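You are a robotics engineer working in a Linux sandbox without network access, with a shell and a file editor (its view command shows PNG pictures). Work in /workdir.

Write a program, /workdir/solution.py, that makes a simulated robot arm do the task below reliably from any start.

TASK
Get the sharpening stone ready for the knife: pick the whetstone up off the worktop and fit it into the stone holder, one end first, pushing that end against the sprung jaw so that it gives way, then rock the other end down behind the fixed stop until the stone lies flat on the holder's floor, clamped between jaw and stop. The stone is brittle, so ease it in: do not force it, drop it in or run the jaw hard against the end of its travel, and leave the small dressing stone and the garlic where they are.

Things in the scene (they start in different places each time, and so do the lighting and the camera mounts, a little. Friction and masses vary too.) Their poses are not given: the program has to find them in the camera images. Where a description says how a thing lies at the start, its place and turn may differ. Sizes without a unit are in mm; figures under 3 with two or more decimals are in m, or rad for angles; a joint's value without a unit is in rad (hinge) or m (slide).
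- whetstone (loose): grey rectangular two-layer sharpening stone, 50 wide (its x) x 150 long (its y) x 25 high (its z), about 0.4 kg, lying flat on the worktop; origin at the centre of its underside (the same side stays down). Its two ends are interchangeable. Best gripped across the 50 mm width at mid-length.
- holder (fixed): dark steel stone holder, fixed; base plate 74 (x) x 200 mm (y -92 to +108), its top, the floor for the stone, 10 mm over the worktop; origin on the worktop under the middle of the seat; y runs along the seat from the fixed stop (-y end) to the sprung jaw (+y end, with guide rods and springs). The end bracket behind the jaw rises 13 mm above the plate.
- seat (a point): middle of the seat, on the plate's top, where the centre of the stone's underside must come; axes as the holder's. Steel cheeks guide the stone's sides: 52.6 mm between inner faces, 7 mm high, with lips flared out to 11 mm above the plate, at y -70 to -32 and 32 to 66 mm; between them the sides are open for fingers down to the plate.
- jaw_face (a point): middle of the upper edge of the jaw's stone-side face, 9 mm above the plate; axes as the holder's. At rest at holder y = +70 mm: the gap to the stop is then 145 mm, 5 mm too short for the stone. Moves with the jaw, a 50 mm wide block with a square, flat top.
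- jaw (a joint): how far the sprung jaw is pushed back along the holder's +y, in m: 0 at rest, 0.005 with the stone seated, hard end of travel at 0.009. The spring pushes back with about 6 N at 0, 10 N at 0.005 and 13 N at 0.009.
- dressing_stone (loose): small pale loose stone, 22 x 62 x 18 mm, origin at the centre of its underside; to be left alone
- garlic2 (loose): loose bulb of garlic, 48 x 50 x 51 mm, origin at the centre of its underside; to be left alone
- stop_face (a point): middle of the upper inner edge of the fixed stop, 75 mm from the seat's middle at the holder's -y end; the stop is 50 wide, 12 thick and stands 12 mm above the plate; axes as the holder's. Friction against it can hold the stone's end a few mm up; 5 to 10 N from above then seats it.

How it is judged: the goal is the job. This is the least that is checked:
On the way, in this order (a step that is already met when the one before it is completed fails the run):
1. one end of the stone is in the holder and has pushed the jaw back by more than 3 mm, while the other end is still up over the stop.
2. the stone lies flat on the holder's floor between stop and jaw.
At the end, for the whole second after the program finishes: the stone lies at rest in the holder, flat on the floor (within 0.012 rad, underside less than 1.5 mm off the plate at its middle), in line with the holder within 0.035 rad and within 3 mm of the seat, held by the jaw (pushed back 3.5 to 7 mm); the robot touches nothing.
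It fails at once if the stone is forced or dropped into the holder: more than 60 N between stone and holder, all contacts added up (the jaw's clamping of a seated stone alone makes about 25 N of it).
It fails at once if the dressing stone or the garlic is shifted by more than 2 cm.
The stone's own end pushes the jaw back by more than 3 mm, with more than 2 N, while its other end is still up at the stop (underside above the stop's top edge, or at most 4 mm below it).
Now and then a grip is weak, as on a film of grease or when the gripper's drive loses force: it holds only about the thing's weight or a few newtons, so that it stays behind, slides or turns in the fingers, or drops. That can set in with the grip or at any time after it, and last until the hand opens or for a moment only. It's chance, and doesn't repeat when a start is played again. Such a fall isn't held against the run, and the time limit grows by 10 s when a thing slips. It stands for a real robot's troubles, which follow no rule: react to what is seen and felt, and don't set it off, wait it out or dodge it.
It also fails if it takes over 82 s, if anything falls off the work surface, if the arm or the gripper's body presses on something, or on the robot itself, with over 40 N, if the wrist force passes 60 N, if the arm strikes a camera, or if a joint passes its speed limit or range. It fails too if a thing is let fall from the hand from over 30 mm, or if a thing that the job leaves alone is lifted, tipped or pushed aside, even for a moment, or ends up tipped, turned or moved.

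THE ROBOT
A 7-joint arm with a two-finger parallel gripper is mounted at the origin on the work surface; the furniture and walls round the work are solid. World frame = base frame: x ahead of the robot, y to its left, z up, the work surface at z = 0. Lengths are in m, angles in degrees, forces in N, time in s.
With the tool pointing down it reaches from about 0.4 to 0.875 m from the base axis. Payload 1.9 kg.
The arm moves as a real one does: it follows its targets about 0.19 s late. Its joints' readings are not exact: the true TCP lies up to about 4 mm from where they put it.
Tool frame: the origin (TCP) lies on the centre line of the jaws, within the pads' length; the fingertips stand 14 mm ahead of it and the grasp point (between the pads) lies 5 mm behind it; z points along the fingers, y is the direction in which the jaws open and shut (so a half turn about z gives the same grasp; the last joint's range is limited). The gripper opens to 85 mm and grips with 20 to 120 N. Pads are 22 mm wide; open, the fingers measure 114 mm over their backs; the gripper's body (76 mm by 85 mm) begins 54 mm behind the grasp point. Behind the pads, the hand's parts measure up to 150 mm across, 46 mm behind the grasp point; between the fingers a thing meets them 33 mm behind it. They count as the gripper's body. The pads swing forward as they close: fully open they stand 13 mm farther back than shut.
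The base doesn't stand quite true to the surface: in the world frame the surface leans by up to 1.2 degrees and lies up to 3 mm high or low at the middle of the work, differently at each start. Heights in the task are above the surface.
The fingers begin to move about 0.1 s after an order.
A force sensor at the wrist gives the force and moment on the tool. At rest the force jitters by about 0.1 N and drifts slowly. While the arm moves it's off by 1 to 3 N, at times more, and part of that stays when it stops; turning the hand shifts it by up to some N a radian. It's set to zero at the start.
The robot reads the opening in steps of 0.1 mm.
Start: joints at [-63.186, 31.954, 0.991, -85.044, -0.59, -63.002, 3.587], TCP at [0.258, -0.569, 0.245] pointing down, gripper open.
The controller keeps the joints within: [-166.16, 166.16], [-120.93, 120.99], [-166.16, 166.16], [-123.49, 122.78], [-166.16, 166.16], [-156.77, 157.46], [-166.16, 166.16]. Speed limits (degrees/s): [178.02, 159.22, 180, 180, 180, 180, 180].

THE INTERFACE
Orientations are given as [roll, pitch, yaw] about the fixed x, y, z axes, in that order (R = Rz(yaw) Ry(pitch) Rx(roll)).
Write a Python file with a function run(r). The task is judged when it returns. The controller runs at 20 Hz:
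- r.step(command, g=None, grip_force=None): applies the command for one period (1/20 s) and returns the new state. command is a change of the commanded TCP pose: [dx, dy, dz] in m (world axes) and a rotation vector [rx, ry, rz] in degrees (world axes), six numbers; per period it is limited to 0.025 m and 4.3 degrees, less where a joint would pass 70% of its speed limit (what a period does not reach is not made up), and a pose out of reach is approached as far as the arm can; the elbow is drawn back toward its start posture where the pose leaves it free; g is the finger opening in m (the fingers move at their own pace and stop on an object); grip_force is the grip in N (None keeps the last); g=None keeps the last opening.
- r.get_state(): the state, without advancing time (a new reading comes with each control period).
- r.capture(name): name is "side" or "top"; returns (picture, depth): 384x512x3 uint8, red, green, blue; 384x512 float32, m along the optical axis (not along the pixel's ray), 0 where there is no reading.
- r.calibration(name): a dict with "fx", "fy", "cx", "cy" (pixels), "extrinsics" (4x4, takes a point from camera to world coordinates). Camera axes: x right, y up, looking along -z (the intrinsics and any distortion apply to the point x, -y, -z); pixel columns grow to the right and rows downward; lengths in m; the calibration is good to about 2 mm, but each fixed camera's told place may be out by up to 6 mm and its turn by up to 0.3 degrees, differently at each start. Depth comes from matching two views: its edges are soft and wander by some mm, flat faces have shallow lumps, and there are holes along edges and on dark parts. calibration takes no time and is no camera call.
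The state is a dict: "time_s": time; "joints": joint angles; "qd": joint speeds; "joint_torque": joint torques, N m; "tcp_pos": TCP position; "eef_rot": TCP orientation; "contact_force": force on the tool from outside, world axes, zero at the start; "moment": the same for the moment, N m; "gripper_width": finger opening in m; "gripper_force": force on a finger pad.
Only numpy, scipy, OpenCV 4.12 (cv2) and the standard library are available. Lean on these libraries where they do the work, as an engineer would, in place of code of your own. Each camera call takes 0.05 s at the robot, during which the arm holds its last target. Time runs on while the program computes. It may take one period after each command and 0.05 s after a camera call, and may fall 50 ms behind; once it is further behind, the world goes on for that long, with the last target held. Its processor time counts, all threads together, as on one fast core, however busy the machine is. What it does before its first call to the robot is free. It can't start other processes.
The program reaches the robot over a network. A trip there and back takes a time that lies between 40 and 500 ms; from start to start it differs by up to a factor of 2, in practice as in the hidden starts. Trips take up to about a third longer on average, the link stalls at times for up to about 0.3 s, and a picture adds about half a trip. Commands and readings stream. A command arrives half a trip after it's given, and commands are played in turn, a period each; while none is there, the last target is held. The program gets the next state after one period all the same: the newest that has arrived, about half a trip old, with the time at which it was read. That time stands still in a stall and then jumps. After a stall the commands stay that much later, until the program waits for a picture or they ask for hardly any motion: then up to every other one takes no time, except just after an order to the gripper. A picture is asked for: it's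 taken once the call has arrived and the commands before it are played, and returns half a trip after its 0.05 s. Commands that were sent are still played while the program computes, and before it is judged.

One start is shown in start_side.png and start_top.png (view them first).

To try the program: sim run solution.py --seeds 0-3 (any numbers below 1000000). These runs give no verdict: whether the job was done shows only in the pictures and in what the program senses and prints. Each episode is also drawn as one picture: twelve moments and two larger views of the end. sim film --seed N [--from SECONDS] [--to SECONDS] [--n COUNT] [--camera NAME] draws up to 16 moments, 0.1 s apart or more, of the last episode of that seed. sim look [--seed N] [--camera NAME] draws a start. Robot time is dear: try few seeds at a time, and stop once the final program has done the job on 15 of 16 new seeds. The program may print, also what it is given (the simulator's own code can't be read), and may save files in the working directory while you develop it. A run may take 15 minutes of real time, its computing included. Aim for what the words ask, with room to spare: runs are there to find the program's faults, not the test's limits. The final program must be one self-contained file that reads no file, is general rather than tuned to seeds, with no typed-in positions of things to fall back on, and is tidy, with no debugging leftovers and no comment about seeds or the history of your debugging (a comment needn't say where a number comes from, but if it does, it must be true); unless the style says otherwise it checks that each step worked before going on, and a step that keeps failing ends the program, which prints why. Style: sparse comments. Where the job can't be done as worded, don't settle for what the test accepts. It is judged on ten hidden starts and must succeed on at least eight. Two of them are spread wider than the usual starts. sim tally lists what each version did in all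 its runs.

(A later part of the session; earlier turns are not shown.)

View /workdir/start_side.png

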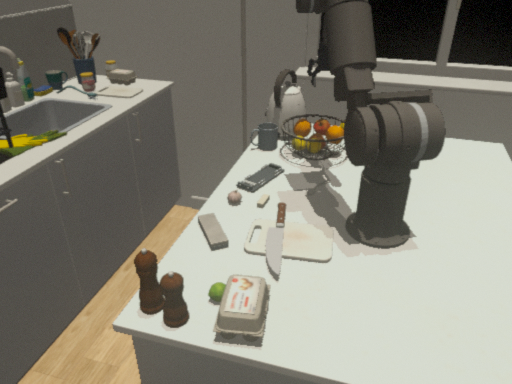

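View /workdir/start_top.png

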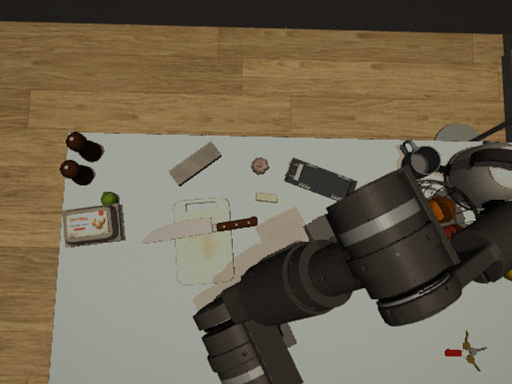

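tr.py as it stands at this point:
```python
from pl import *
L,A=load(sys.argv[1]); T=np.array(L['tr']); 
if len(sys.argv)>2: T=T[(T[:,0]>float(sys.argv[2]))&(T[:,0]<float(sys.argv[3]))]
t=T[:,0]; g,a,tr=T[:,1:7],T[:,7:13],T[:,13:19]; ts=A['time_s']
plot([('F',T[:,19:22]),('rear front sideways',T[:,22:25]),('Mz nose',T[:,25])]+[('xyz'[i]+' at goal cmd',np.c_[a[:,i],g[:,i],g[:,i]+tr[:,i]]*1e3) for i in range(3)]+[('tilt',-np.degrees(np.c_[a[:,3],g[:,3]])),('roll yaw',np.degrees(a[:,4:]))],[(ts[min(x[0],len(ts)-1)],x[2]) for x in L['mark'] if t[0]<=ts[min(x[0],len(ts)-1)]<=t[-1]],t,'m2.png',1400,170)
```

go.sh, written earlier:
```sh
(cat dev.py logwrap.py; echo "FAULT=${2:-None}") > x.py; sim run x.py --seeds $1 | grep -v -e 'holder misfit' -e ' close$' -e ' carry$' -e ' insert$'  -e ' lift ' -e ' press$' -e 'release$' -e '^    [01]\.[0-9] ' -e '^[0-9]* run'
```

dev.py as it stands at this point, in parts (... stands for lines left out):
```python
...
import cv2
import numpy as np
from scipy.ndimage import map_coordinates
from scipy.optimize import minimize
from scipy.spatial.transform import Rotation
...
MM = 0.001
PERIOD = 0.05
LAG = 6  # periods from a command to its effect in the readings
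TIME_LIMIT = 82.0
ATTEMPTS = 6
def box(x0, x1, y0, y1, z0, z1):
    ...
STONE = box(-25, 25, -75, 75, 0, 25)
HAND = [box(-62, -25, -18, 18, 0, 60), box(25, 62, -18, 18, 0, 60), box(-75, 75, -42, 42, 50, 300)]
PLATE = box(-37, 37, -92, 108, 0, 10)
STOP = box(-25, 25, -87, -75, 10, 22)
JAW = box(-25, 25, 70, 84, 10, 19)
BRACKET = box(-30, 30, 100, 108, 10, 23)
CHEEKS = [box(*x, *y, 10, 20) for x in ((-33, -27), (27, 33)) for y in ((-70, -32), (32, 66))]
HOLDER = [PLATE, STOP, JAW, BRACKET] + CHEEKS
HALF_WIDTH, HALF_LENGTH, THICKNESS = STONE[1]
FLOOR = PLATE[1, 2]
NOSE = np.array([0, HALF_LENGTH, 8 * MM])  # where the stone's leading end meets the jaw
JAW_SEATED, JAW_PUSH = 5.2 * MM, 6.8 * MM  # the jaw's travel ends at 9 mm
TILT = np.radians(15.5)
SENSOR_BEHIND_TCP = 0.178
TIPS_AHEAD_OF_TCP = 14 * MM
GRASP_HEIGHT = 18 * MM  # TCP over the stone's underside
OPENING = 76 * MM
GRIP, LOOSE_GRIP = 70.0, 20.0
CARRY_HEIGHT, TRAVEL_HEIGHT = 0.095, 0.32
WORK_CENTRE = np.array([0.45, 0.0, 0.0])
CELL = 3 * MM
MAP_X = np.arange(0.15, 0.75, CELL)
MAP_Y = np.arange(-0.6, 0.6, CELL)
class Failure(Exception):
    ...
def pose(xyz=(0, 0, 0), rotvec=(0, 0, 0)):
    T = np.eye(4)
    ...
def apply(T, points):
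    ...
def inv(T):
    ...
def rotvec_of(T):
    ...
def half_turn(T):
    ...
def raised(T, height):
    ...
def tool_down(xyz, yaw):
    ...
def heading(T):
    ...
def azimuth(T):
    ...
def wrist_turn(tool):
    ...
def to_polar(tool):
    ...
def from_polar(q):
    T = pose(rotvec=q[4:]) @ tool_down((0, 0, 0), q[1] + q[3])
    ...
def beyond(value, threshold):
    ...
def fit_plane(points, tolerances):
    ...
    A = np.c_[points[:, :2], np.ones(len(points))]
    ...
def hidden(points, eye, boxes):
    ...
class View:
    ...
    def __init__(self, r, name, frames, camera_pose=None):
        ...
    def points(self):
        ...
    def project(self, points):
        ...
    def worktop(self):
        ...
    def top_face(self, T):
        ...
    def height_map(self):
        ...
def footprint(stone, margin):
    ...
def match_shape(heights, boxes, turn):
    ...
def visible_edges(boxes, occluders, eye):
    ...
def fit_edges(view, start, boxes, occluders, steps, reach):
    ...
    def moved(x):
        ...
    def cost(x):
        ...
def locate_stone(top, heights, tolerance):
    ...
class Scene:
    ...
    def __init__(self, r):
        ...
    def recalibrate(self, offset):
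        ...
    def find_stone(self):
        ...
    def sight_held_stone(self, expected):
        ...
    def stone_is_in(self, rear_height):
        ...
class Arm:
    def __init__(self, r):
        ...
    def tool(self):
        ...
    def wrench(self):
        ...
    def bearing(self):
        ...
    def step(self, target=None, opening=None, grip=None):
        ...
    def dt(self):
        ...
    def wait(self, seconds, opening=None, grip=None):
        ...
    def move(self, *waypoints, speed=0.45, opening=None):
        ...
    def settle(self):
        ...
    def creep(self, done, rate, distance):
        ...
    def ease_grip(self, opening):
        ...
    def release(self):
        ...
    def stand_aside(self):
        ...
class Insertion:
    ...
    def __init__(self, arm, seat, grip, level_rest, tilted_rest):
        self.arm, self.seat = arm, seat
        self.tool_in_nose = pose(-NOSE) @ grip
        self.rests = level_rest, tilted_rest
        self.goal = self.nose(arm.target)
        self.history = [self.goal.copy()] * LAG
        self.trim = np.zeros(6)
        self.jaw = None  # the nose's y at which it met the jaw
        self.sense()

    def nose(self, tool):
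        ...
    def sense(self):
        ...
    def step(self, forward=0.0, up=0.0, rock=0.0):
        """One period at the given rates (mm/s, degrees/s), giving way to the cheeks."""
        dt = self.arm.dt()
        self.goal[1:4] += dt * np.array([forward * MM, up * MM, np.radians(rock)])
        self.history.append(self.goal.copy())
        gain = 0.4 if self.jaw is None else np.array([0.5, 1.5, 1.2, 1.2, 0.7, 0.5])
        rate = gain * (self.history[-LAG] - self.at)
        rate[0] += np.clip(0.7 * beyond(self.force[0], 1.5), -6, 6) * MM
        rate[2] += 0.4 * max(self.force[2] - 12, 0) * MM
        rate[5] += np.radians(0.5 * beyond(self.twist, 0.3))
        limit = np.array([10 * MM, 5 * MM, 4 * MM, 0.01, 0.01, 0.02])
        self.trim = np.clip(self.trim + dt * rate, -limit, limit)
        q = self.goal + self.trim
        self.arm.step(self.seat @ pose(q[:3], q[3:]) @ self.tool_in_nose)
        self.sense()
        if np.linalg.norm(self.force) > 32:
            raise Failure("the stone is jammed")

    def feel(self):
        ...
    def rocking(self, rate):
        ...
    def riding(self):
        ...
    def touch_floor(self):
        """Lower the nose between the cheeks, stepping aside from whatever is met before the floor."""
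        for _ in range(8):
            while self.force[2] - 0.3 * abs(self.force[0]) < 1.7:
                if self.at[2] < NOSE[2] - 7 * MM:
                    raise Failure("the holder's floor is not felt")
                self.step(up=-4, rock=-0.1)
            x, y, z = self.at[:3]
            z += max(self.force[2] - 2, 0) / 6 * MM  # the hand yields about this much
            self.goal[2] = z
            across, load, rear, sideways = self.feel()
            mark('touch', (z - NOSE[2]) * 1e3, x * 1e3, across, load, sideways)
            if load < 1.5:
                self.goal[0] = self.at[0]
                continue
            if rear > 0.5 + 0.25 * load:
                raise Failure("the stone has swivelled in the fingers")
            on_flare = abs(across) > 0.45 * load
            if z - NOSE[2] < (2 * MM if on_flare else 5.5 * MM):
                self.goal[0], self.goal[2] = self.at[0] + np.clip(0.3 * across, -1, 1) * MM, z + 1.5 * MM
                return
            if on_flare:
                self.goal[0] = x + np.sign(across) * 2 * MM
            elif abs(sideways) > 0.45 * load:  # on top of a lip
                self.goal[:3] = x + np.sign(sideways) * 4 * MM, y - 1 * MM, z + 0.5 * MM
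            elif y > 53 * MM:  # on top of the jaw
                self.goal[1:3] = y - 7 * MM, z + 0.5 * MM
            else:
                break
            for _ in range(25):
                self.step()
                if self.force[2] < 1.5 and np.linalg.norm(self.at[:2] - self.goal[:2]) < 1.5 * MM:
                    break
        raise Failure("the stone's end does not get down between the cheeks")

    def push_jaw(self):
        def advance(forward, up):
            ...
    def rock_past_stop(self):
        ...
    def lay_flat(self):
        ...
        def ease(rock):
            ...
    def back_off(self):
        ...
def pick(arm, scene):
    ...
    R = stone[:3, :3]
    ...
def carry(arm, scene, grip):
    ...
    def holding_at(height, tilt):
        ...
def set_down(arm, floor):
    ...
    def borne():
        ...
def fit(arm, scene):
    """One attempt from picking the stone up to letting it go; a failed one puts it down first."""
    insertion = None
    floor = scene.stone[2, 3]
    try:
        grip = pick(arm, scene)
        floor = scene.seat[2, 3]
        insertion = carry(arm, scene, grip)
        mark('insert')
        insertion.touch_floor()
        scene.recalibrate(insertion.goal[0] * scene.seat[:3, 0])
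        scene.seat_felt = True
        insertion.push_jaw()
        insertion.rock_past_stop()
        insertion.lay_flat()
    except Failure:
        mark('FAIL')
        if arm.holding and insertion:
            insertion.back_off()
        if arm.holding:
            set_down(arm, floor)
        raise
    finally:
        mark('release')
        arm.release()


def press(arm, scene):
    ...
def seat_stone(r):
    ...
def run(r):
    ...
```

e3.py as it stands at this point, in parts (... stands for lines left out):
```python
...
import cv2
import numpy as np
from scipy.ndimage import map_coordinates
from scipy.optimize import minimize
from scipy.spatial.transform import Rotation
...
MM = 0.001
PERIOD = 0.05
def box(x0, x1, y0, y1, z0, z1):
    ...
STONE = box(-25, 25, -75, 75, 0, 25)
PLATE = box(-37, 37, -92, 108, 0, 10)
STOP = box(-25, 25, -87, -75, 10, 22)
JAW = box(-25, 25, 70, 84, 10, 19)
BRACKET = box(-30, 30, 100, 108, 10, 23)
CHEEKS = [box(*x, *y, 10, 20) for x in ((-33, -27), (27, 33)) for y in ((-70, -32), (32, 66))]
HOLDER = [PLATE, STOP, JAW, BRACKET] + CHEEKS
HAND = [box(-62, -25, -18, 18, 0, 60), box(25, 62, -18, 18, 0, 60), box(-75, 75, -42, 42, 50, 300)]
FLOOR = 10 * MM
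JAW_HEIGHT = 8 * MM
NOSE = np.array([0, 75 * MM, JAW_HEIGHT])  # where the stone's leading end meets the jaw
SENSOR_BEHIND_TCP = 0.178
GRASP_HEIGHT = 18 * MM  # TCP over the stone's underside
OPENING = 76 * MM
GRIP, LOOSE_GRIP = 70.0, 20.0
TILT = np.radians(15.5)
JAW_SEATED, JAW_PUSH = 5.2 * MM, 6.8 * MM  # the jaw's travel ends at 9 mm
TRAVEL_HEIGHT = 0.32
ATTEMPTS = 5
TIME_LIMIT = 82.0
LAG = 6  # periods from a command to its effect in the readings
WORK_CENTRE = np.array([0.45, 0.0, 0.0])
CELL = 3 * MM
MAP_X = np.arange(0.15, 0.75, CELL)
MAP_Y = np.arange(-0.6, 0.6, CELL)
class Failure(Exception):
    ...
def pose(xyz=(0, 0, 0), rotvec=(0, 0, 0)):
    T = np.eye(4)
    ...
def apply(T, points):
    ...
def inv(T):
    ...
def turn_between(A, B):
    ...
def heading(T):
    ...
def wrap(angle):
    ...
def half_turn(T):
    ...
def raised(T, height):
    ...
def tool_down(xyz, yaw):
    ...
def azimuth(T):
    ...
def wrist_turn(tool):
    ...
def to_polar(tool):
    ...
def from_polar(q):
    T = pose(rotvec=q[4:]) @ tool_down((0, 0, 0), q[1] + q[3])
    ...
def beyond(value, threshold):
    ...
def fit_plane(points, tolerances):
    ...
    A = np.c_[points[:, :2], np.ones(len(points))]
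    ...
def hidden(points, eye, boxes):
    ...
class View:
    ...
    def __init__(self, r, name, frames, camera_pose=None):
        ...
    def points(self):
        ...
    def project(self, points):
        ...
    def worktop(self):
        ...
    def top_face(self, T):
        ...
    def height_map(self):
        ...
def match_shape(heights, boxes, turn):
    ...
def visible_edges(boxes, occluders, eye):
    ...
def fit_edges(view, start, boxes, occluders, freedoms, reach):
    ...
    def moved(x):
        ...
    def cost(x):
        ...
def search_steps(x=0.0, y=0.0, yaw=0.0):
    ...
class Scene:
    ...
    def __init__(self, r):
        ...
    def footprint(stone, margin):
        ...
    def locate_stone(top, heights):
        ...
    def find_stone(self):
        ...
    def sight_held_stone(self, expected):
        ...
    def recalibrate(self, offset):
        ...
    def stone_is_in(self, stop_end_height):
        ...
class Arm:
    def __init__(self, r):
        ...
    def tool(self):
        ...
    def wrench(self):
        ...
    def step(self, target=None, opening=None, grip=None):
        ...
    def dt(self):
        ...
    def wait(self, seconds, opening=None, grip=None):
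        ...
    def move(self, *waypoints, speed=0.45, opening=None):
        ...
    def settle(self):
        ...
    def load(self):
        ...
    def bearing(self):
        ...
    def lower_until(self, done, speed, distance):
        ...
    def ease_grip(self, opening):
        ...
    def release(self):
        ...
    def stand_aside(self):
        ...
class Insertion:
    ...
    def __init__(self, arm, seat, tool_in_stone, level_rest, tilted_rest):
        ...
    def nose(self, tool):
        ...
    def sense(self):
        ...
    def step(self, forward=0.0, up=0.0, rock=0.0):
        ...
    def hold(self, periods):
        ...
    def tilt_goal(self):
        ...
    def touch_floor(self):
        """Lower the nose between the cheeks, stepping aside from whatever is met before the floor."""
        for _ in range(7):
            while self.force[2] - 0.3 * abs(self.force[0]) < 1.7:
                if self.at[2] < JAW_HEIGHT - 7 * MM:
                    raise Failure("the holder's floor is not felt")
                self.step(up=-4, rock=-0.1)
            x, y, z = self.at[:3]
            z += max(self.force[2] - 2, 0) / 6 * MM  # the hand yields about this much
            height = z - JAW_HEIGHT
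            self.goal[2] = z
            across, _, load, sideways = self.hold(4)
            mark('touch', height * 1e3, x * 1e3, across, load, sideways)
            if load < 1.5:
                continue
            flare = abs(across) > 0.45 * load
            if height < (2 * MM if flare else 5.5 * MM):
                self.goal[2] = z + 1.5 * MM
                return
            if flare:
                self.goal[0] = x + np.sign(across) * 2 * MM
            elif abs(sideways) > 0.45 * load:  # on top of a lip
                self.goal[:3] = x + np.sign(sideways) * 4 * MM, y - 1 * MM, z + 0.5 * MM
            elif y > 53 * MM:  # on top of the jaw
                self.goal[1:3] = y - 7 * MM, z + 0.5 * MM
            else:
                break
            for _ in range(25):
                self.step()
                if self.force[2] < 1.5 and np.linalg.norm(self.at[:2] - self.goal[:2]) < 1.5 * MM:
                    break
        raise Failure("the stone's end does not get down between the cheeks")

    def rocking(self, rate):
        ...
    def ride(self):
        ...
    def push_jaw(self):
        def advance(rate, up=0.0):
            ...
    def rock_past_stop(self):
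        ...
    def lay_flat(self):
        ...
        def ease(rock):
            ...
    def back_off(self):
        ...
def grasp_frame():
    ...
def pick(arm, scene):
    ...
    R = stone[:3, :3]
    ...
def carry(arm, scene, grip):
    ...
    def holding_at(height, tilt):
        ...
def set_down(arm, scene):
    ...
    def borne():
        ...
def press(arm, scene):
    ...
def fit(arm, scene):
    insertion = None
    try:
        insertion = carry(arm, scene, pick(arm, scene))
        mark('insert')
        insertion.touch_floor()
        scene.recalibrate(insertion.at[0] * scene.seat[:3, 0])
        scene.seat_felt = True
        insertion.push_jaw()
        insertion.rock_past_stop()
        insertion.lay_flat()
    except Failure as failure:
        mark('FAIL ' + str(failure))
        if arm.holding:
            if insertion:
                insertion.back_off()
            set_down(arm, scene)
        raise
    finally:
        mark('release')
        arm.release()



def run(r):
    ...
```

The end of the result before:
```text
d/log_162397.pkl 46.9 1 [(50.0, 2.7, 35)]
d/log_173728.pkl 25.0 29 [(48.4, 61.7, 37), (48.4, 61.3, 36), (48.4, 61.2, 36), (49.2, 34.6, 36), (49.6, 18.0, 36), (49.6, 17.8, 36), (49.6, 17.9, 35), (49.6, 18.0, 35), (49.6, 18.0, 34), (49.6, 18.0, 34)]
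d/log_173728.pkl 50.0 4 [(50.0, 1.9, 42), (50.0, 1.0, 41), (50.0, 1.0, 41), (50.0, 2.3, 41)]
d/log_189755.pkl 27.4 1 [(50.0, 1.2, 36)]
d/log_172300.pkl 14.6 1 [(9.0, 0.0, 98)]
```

```bash
cd /workdir && grep -vE '^\s*(mark|trace)\(' dev.py > solution.py && python3 -m py_compile solution.py && grep -nE 'mark|trace|seed|debug|open\(' solution.py; python3 -m pyflakes solution.py 2>/dev/null; wc -l solution.py; awk 'length>120' solution.py; sim run solution.py --seeds 100-103
```

```text
748 solution.py
seed 100: ran (50.3 s, 1.23 s of it while the program computed)
  peaks (forces smoothed over 0.04 s; joint_speed as a share of its limit): {'wrist_N': 18.29, 'joint_speed': 0.37}
  printed:
    The stone is seated.
seed 101: ran (45.63 s, 1.19 s of it while the program computed)
  peaks (forces smoothed over 0.04 s; joint_speed as a share of its limit): {'wrist_N': 24.6, 'joint_speed': 0.3}
  printed:
    The stone is seated.
seed 102: ran (55.67 s, 1.22 s of it while the program computed)
  peaks (forces smoothed over 0.04 s; joint_speed as a share of its limit): {'wrist_N': 20.19, 'joint_speed': 0.35}
  printed:
    The stone is seated.
seed 103: ran (46.63 s, 1.24 s of it while the program computed)
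  peaks (forces smoothed over 0.04 s; joint_speed as a share of its limit): {'wrist_N': 24.96, 'joint_speed': 0.34}
  printed:
    The stone is seated.
seed 100 drawn, picture: /workdir/pics/film_41_100.png
seed 101 drawn, picture: /workdir/pics/film_41_101.png
seed 102 drawn, picture: /workdir/pics/film_41_102.png
seed 103 drawn, picture: /workdir/pics/film_41_103.png
4 run
```

View /workdir/pics/film_41_101.png

View /workdir/pics/film_41_103.png

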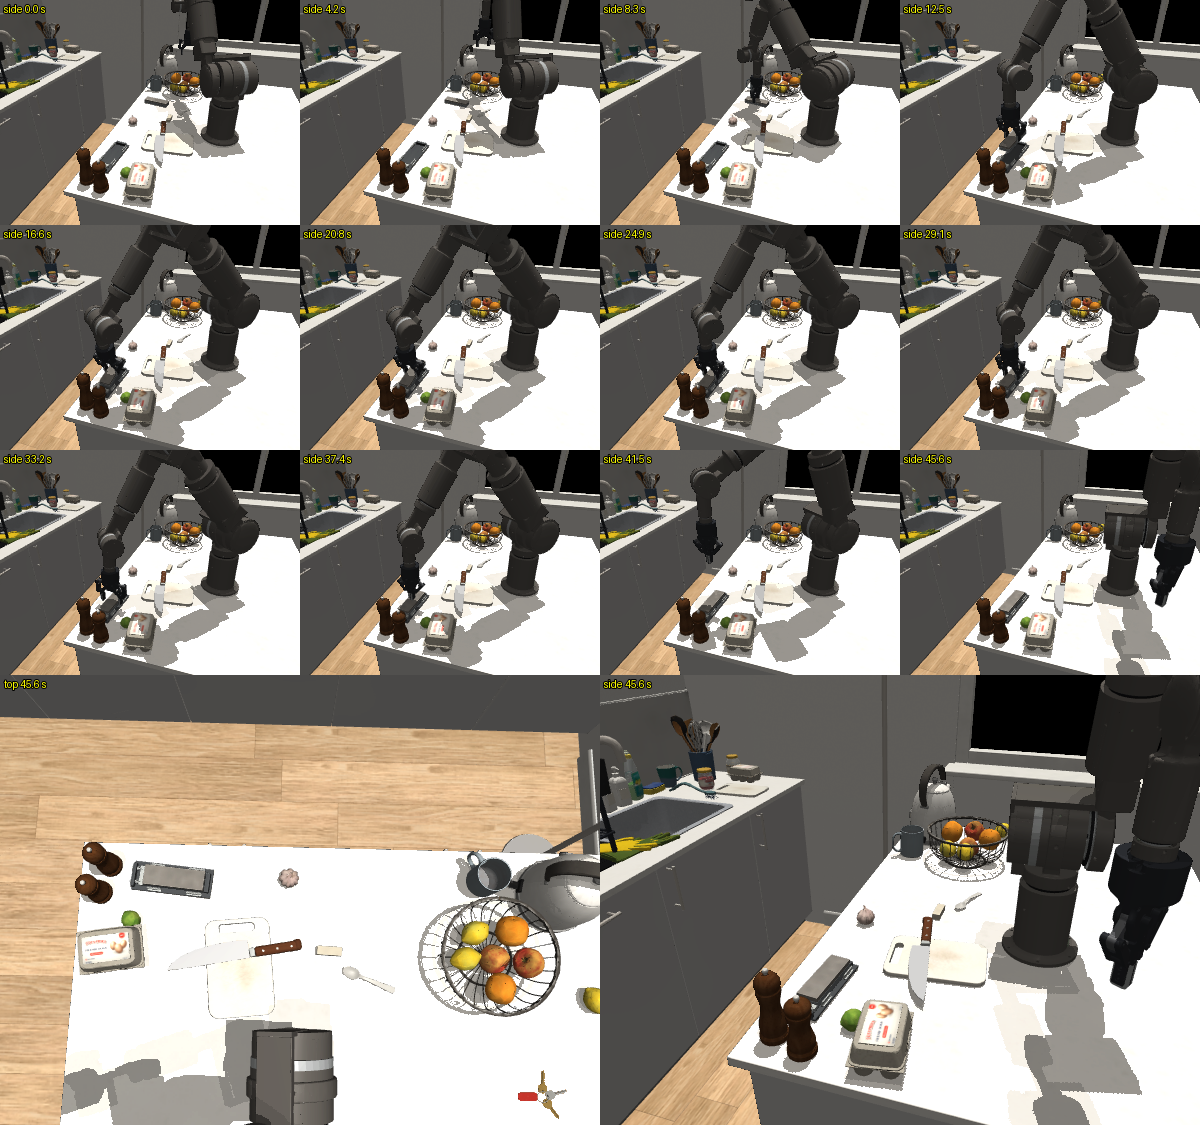

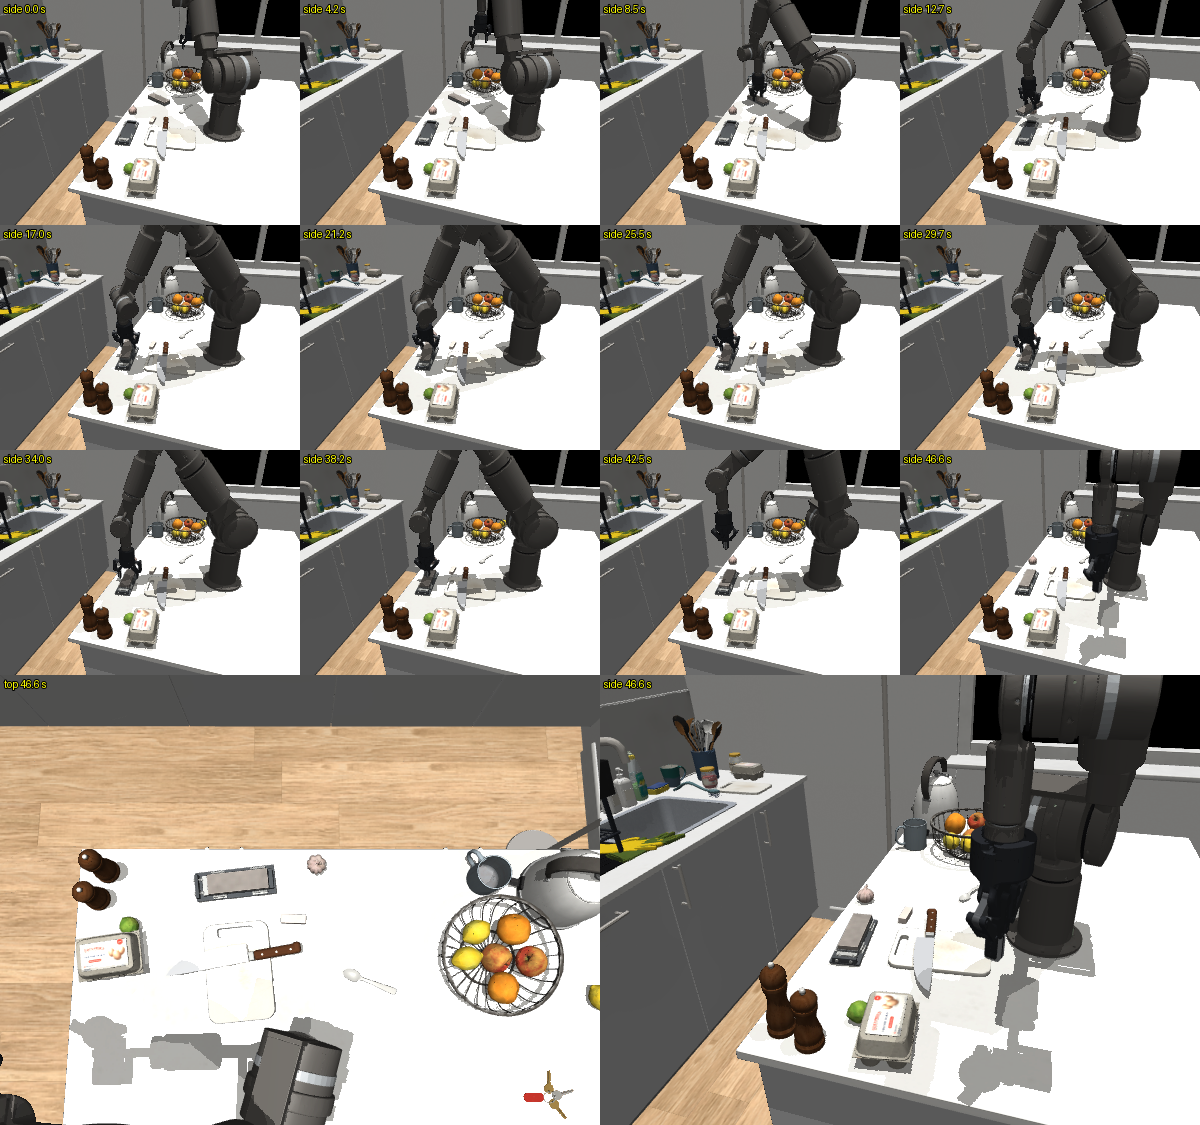

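```bash
cd /workdir && sh go.sh 101,103 && cat sm.py && python3 sm.py 2
```

```text
seed 101: ran (60.68 s, 1.63 s of it while the program computed)
  peaks (forces smoothed over 0.04 s; joint_speed as a share of its limit): {'wrist_N': 19.6, 'joint_speed': 0.3}
  printed:
    10.2 FAIL
    Looking again: the stone has left the fingers.
    14.4 stone misfit 0.0028
    14.4 seat error [   2.82 -570.71  -10.  ] [  77.68 -575.37  -10.  ] [ -72.03 -566.04  -10.  ]
    23.5 weight [-0.03 -0.2  -3.82] 3.83
    26.1 top 181 [-4.82 -4.23 -3.5 ]
    26.1 across -3.79 -1.05 -0.67
    31.0 touch 9.1 -0.14 -3.49 3.65 -5.4
    34.3 touch 1.77 -3.38 -0.92 3.8 -1.45
    37.6 jaw 68.06 11.55 -2.83
    39.0 pushed 11.6 9.31
    42.8 past 0 12.33 6.94 -3.04
    46.6 down -1.05 5.12 -3.15 [ -2.72 -10.97   5.77] 3.38
    54.0 tips -0.24
    55.5 pressed 19.23 -0.7
    58.3 stone misfit 0.0026
    58.3 seat error [-0.   -1.02  0.15] [ -0.   -76.02   0.43] [-0.   73.98 -0.14]
    The stone is seated.
    log d/log_152739.pkl
seed 103: ran (46.81 s, 1.35 s of it while the program computed)
  peaks (forces smoothed over 0.04 s; joint_speed as a share of its limit): {'wrist_N': 21.5, 'joint_speed': 0.42}
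  printed:
    10.2 weight [-0.03 -0.01 -2.86] -3.67
    13.5 top 154 [-1.54 -0.37  0.7 ]
    13.5 across 0.84 5.35 1.63
    21.1 touch -1.51 0.88 0.3 5.24 3.26
    23.9 jaw 64.58 12.18 0.56
    25.3 pushed 12.14 10.05
    29.3 past 0 11.75 6.81 2.72
    32.5 down -0.51 4.93 2.68 [ 2.1  -9.93  8.28] 3.28
    40.0 tips 0.13
    41.7 pressed 18.49 -0.81
    44.5 stone misfit 0.003
    44.5 seat error [ 0.   -0.27 -0.27] [  0.   -75.27   0.35] [-0.   74.72 -0.89]
    The stone is seated.
    log d/log_172242.pkl
seed 101 drawn, picture: /workdir/pics/film_43_101.png
seed 103 drawn, picture: /workdir/pics/film_43_103.png
from pl import *
import glob,os,time
np.set_printoptions(precision=1,suppress=True,linewidth=150)
for f in sorted(glob.glob('d/log*'),key=os.path.getmtime)[-int(sys.argv[1]):]:
    L,A=load(f); T=np.array(L['tr']); t=A['time_s']; F=A['contact_force']
    if not len(T): continue
    rel=[x[0] for x in L['mark'] if x[2]=='release'][-1]
    print(f,'|Fx| %.1f push %.1f Fz %.1f twist %.2f depth-max %.1f rel Fz %.1f'%(abs(T[:,19]).max(),-T[:,20].min(),T[:,21].max(),abs(T[:,25]).max(),T[T[:,0]>t[rel]-15,8].max()*1e3-([x[3][0] for x in L['mark'] if x[2]=='jaw']or[0])[-1],F[rel:rel+25,2].max()+4))
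d/log_172242.pkl |Fx| 17.7 push 12.8 Fz 10.5 twist 0.75 depth-max 8.0 rel Fz 15.2
d/log_152739.pkl |Fx| 5.8 push 12.8 Fz 7.0 twist 0.38 depth-max 7.0 rel Fz 8.5
```

```bash
cd /workdir && python3 tr.py d/log_172242.pkl 17 34
```

View /workdir/m2.png

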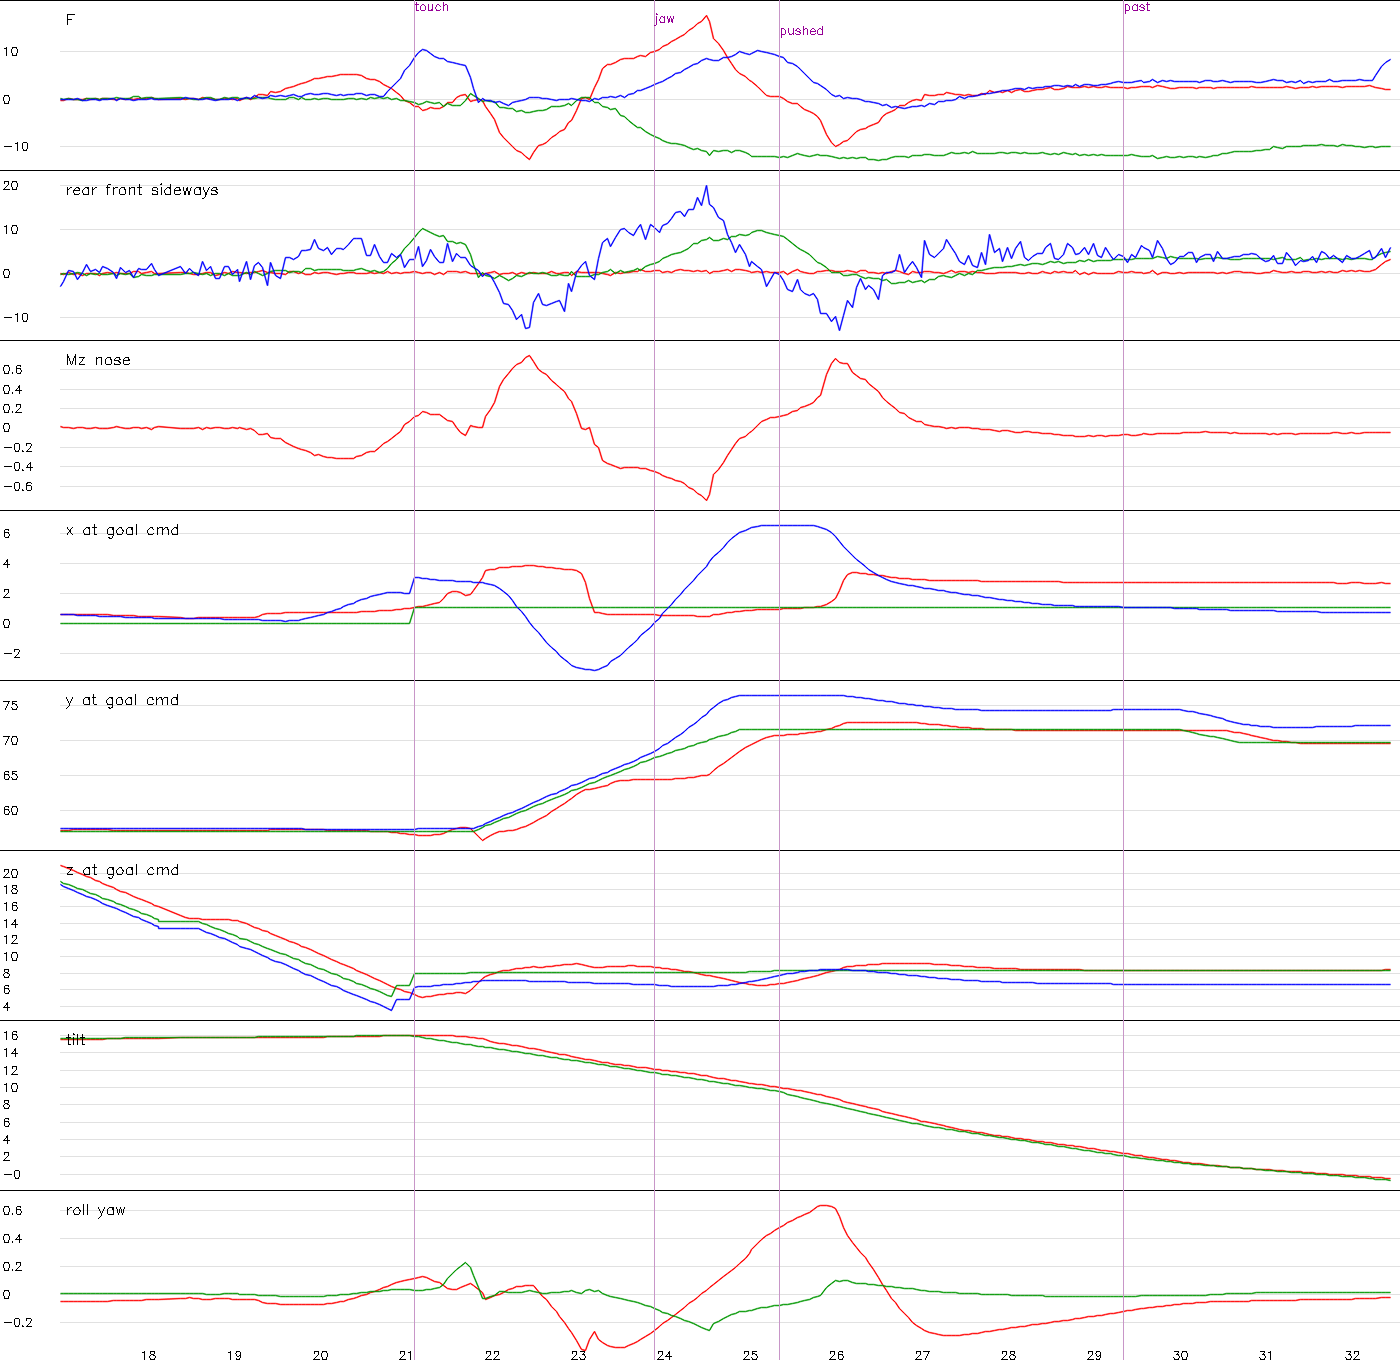

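```bash
cd /workdir && python3 sm.py 22; cat pl.py | head -40
```

```text
d/log_187184.pkl |Fx| 2.0 push 12.4 Fz 8.8 twist 0.08 depth-max 7.1 rel Fz 7.8
d/log_206318.pkl |Fx| 7.4 push 12.2 Fz 9.6 twist 0.31 depth-max 7.0 rel Fz 19.8
d/log_202359.pkl |Fx| 8.2 push 12.3 Fz 9.4 twist 0.57 depth-max 7.3 rel Fz 20.9
d/log_190997.pkl |Fx| 7.3 push 12.8 Fz 8.9 twist 0.42 depth-max 7.0 rel Fz 9.0
d/log_165528.pkl |Fx| 13.8 push 12.5 Fz 11.6 twist 0.51 depth-max 7.1 rel Fz 12.1
d/log_183362.pkl |Fx| 3.0 push 12.7 Fz 6.0 twist 0.19 depth-max 7.0 rel Fz 5.3
d/log_161600.pkl |Fx| 3.3 push 13.4 Fz 8.6 twist 0.41 depth-max 6.9 rel Fz 12.0
d/log_214456.pkl |Fx| 3.4 push 12.9 Fz 17.3 twist 0.41 depth-max 7.3 rel Fz 12.7
d/log_162397.pkl |Fx| 7.7 push 12.4 Fz 9.7 twist 0.24 depth-max 7.0 rel Fz 12.3
d/log_173728.pkl |Fx| 17.3 push 13.5 Fz 8.2 twist 1.10 depth-max 7.6 rel Fz 4.4
d/log_176674.pkl |Fx| 18.6 push 12.9 Fz 10.6 twist 1.23 depth-max 7.4 rel Fz 11.6
d/log_189755.pkl |Fx| 5.1 push 12.9 Fz 8.0 twist 0.33 depth-max 6.7 rel Fz 4.5
import pickle,sys,numpy as np,cv2
from p1 import *
def plot(series,marks,t,fn,W=1800,h=210):
    im=np.full((h*len(series),W,3),255,'u1'); X=lambda x:((np.asarray(x)-t[0])/(t[-1]-t[0])*(W-70)+60).astype(int)
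    for k,(name,Y) in enumerate(series):
        Y=np.asarray(Y).reshape(len(t),-1); lo,hi=np.nanmin(Y),np.nanmax(Y)+1e-6; y=lambda v:(k*h+h-10-(np.asarray(v)-lo)/(hi-lo)*(h-25)).astype(int)
        st=10**np.floor(np.log10((hi-lo)/3)); st*=[1,2,5][int(np.searchsorted([8,18],(hi-lo)/st))]
        for g in np.arange(np.ceil(lo/st)*st,hi,st): cv2.line(im,(60,int(y(g))),(W,int(y(g))),(225,)*3); cv2.putText(im,'%.4g'%round(g,6),(2,int(y(g))+4),0,.4,(0,0,0))
        for j in range(Y.shape[1]): cv2.polylines(im,[np.c_[X(t),y(Y[:,j])].astype('i4')],False,[(0,0,255),(0,150,0),(255,0,0),(0,0,0)][j%4],1,cv2.LINE_AA)
        cv2.putText(im,name,(65,k*h+24),0,.5,(0,0,0)); cv2.line(im,(0,k*h),(W,k*h),(0,0,0))
    for s in range(int(t[0])+1,int(t[-1])+1): cv2.putText(im,str(s),(int(X(s))-5,len(im)-1),0,.4,(0,0,0))
    for i,(x,n) in enumerate(marks): cv2.line(im,(int(X(x)),0),(int(X(x)),len(im)),(200,150,200)); cv2.putText(im,n,(int(X(x)),10+12*(i%3)),0,.4,(150,0,150))
    cv2.imwrite(fn,im)
def load(f):
    L=pickle.load(open(f,'rb')); s=L['st']; A={k:np.array([x[k] for x in s]) for k in s[0] if k!='g'}
    return L,A
if __name__=='__main__':
    L,A=load(sys.argv[1]); t=A['time_s']; a,b=float(sys.argv[2]),float(sys.argv[3]); m=(t>=a)&(t<=b)
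    sc=[x for x in L['mark'] if x[2]=='scene'][0][3]; Hh=sc[0]@sc[1]; R=Hh[:3,:3]
    p=apply(inv(Hh),A['tcp_pos'])*1e3; c=apply(inv(Hh),A['tcp_pos'][0]+np.cumsum(A['cmd'][:,:3],0))*1e3
    e=(Rotation.from_matrix(R.T)*Rotation.from_euler('xyz',A['eef_rot'],degrees=True)).as_matrix()
    ang=np.degrees(np.c_[e[:,1,2],e[:,0,2],e[:,1,1]])
    plot([('F holder',(A['contact_force']@R)[m]),('M',(A['moment']@R)[m])]+[('xyz'[i]+' meas/cmd',np.c_[p[:,i],c[:,i]][m]) for i in range(3)]+[('pitch roll yaw',ang[m]),('width,gf',np.c_[A['gripper_width']*1e3,A['gripper_force']][m])],[(t[min(x[0],len(t)-1)],x[2]) for x in L['mark'] if a<=t[min(x[0],len(t)-1)]<=b],t[m],'m2.png')
Traceback (most recent call last):
  File "/workdir/sm.py", line 7, in <module>
    rel=[x[0] for x in L['mark'] if x[2]=='release'][-1]
        ~~~~~~~~~~~~~~~~~~~~~~~~~~~~~~~~~~~~~~~~~~~~^^^^
IndexError: list index out of range
```

```bash
cd /workdir && python3 sm.py 9; python3 tr.py d/log_176674.pkl 14 34
```

View /workdir/m2.png

```text
d/log_222159.pkl |Fx| 13.7 push 12.6 Fz 6.4 twist 0.30 depth-max 6.9 rel Fz 13.9
d/log_188822.pkl |Fx| 14.7 push 13.5 Fz 5.7 twist 0.78 depth-max 8.3 rel Fz 12.6
d/log_164529.pkl |Fx| 9.3 push 15.4 Fz 21.0 twist 0.67 depth-max 7.9 rel Fz 20.7
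d/log_146837.pkl |Fx| 8.4 push 12.4 Fz 8.4 twist 0.79 depth-max 7.3 rel Fz 10.1
d/log_212157.pkl |Fx| 13.8 push 13.9 Fz 29.6 twist 0.65 depth-max 8.5 rel Fz 31.1
d/log_172300.pkl |Fx| 4.4 push 14.1 Fz 16.1 twist 1.06 depth-max 8.8 rel Fz 12.7
d/log_180295.pkl |Fx| 6.4 push 11.6 Fz 6.8 twist 0.46 depth-max 10.4 rel Fz 7.2
d/log_172242.pkl |Fx| 17.7 push 12.8 Fz 10.5 twist 0.75 depth-max 8.0 rel Fz 15.2
d/log_152739.pkl |Fx| 5.8 push 12.8 Fz 7.0 twist 0.38 depth-max 7.0 rel Fz 8.5
```

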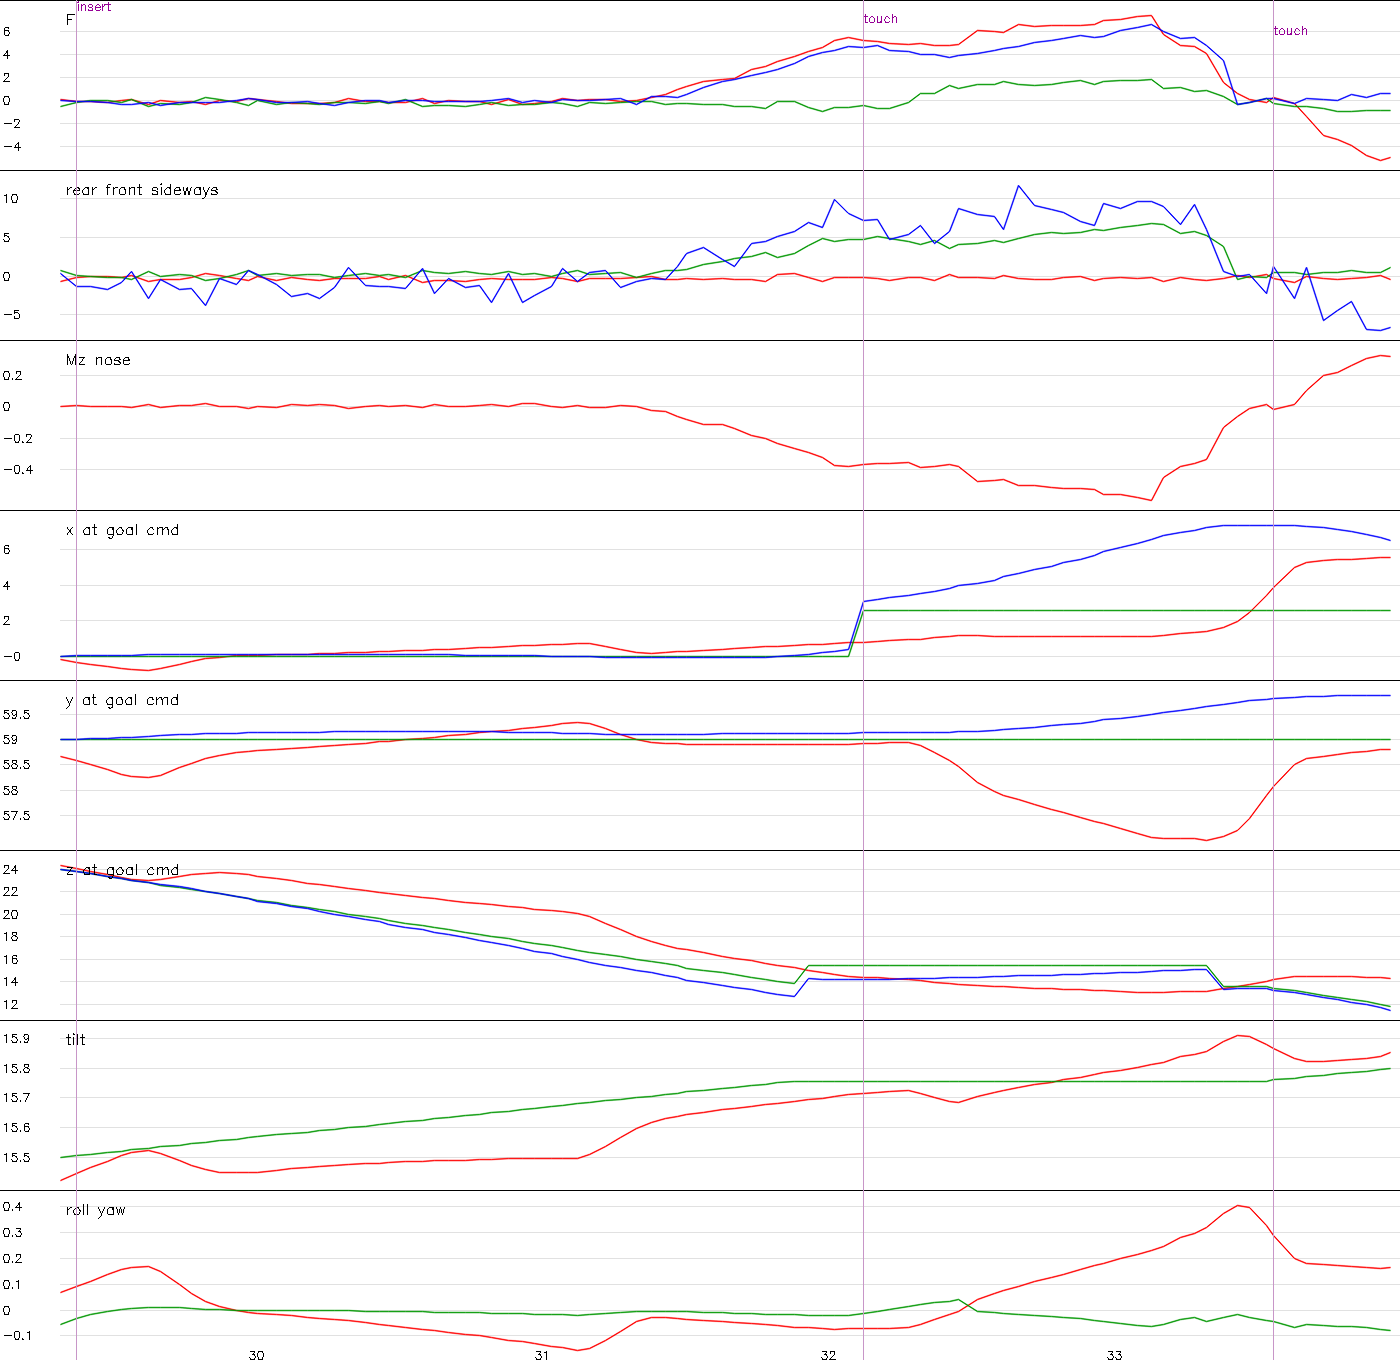

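```bash
cd /workdir && cp dev.py dev_prev.py && python3 - <<'E'
s=open('dev.py').read()
s=s.replace("""        self.jaw = None  # the nose's y at which it met the jaw
""","""        self.between_cheeks = False
        self.jaw = None  # the nose's y at which it met the jaw
""")
s=s.replace("""        rate[0] += np.clip(0.7 * beyond(self.force[0], 1.5), -6, 6) * MM
""","""        if self.between_cheeks:  # they do the guiding; steering as well would bounce the nose between them
            rate[0] = np.clip(0.7 * beyond(self.force[0], 3.5), -5, 5) * MM
        else:
            rate[0] += np.clip(0.7 * beyond(self.force[0], 1.5), -6, 6) * MM
""")
s=s.replace("""                self.goal[0], self.goal[2] = self.at[0] + np.clip(0.3 * across, -1, 1) * MM, z + 1.5 * MM
                return
""","""                self.goal[2] = z + 1.5 * MM
                self.between_cheeks = True
                return
""")
s=s.replace("scene.recalibrate(insertion.goal[0] * scene.seat[:3, 0])","scene.recalibrate(insertion.at[0] * scene.seat[:3, 0])")
open('dev.py','w').write(s)
E
diff dev_prev.py dev.py; sh go.sh 103,18 | grep -v -e misfit -e 'seat error'; python3 sm.py 2
```

```text
467a468
>         self.between_cheeks = False
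498c499,502
<         rate[0] += np.clip(0.7 * beyond(self.force[0], 1.5), -6, 6) * MM
---
>         if self.between_cheeks:  # they do the guiding; steering as well would bounce the nose between them
>             rate[0] = np.clip(0.7 * beyond(self.force[0], 3.5), -5, 5) * MM
>         else:
>             rate[0] += np.clip(0.7 * beyond(self.force[0], 1.5), -6, 6) * MM
544c548,549
<                 self.goal[0], self.goal[2] = self.at[0] + np.clip(0.3 * across, -1, 1) * MM, z + 1.5 * MM
---
>                 self.goal[2] = z + 1.5 * MM
>                 self.between_cheeks = True
710c715
<         scene.recalibrate(insertion.goal[0] * scene.seat[:3, 0])
---
>         scene.recalibrate(insertion.at[0] * scene.seat[:3, 0])
seed 103: ran (46.78 s, 1.32 s of it while the program computed)
  peaks (forces smoothed over 0.04 s; joint_speed as a share of its limit): {'wrist_N': 19.21, 'joint_speed': 0.42}
  printed:
    10.2 weight [-0.03 -0.01 -2.86] -3.67
    13.5 top 154 [-1.54 -0.37  0.7 ]
    13.5 across 0.84 5.35 1.63
    21.1 touch -1.51 0.88 0.3 5.24 3.26
    24.0 jaw 64.48 11.94 0.79
    25.4 pushed 12.52 9.9
    29.4 past 2 12.05 6.78 0.85
    32.4 down -0.38 4.84 0.77 [ 0.89 -9.36  9.64] 3.09
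    39.9 tips 0.28
    41.7 pressed 18.93 -0.81
    The stone is seated.
    log d/log_172242.pkl
seed 18: ran (72.16 s, 1.58 s of it while the program computed)
  peaks (forces smoothed over 0.04 s; joint_speed as a share of its limit): {'wrist_N': 23.28, 'joint_speed': 0.35}
  printed:
    10.2 weight [-0.06  0.1  -4.34] 0.54
    14.1 top 140 [0.6  1.45 2.33]
    14.1 across 1.34 5.68 2.33
    21.1 touch -2.32 0.18 1.0 3.62 3.52
    21.8 jaw 58.06 15.69 -0.24
    23.2 pushed 11.5 13.04
    23.6 FAIL
    23.6 set down
    Looking again: the jaw has pushed the stone back in the fingers.
    37.3 weight [ 0.08 -0.32 -4.29] 2.48
    38.1 top 153 [-2.17 -1.26 -0.61]
    38.1 across -3.54 -1.56 -0.64
    42.6 touch 7.79 0.47 3.36 3.55 4.92
    45.7 touch 1.35 4.24 -8.93 7.71 -10.91
    48.7 jaw 66.36 12.24 1.16
    49.9 pushed 11.91 10.27
    54.1 past 0 11.0 6.89 0.95
    58.4 down -1.36 5.3 0.85 [ 0.95 -6.71  5.3 ] 3.42
    64.5 tips 3.98
    67.1 pressed 22.85 3.29
    The stone is seated.
    log d/log_146837.pkl
seed 18 drawn, picture: /workdir/pics/film_45_18.png
seed 103 drawn, picture: /workdir/pics/film_45_103.png
d/log_172242.pkl |Fx| 9.8 push 13.5 Fz 10.8 twist 0.71 depth-max 7.7 rel Fz 12.3
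d/log_146837.pkl |Fx| 16.3 push 12.8 Fz 10.6 twist 0.98 depth-max 7.2 rel Fz 8.7
```

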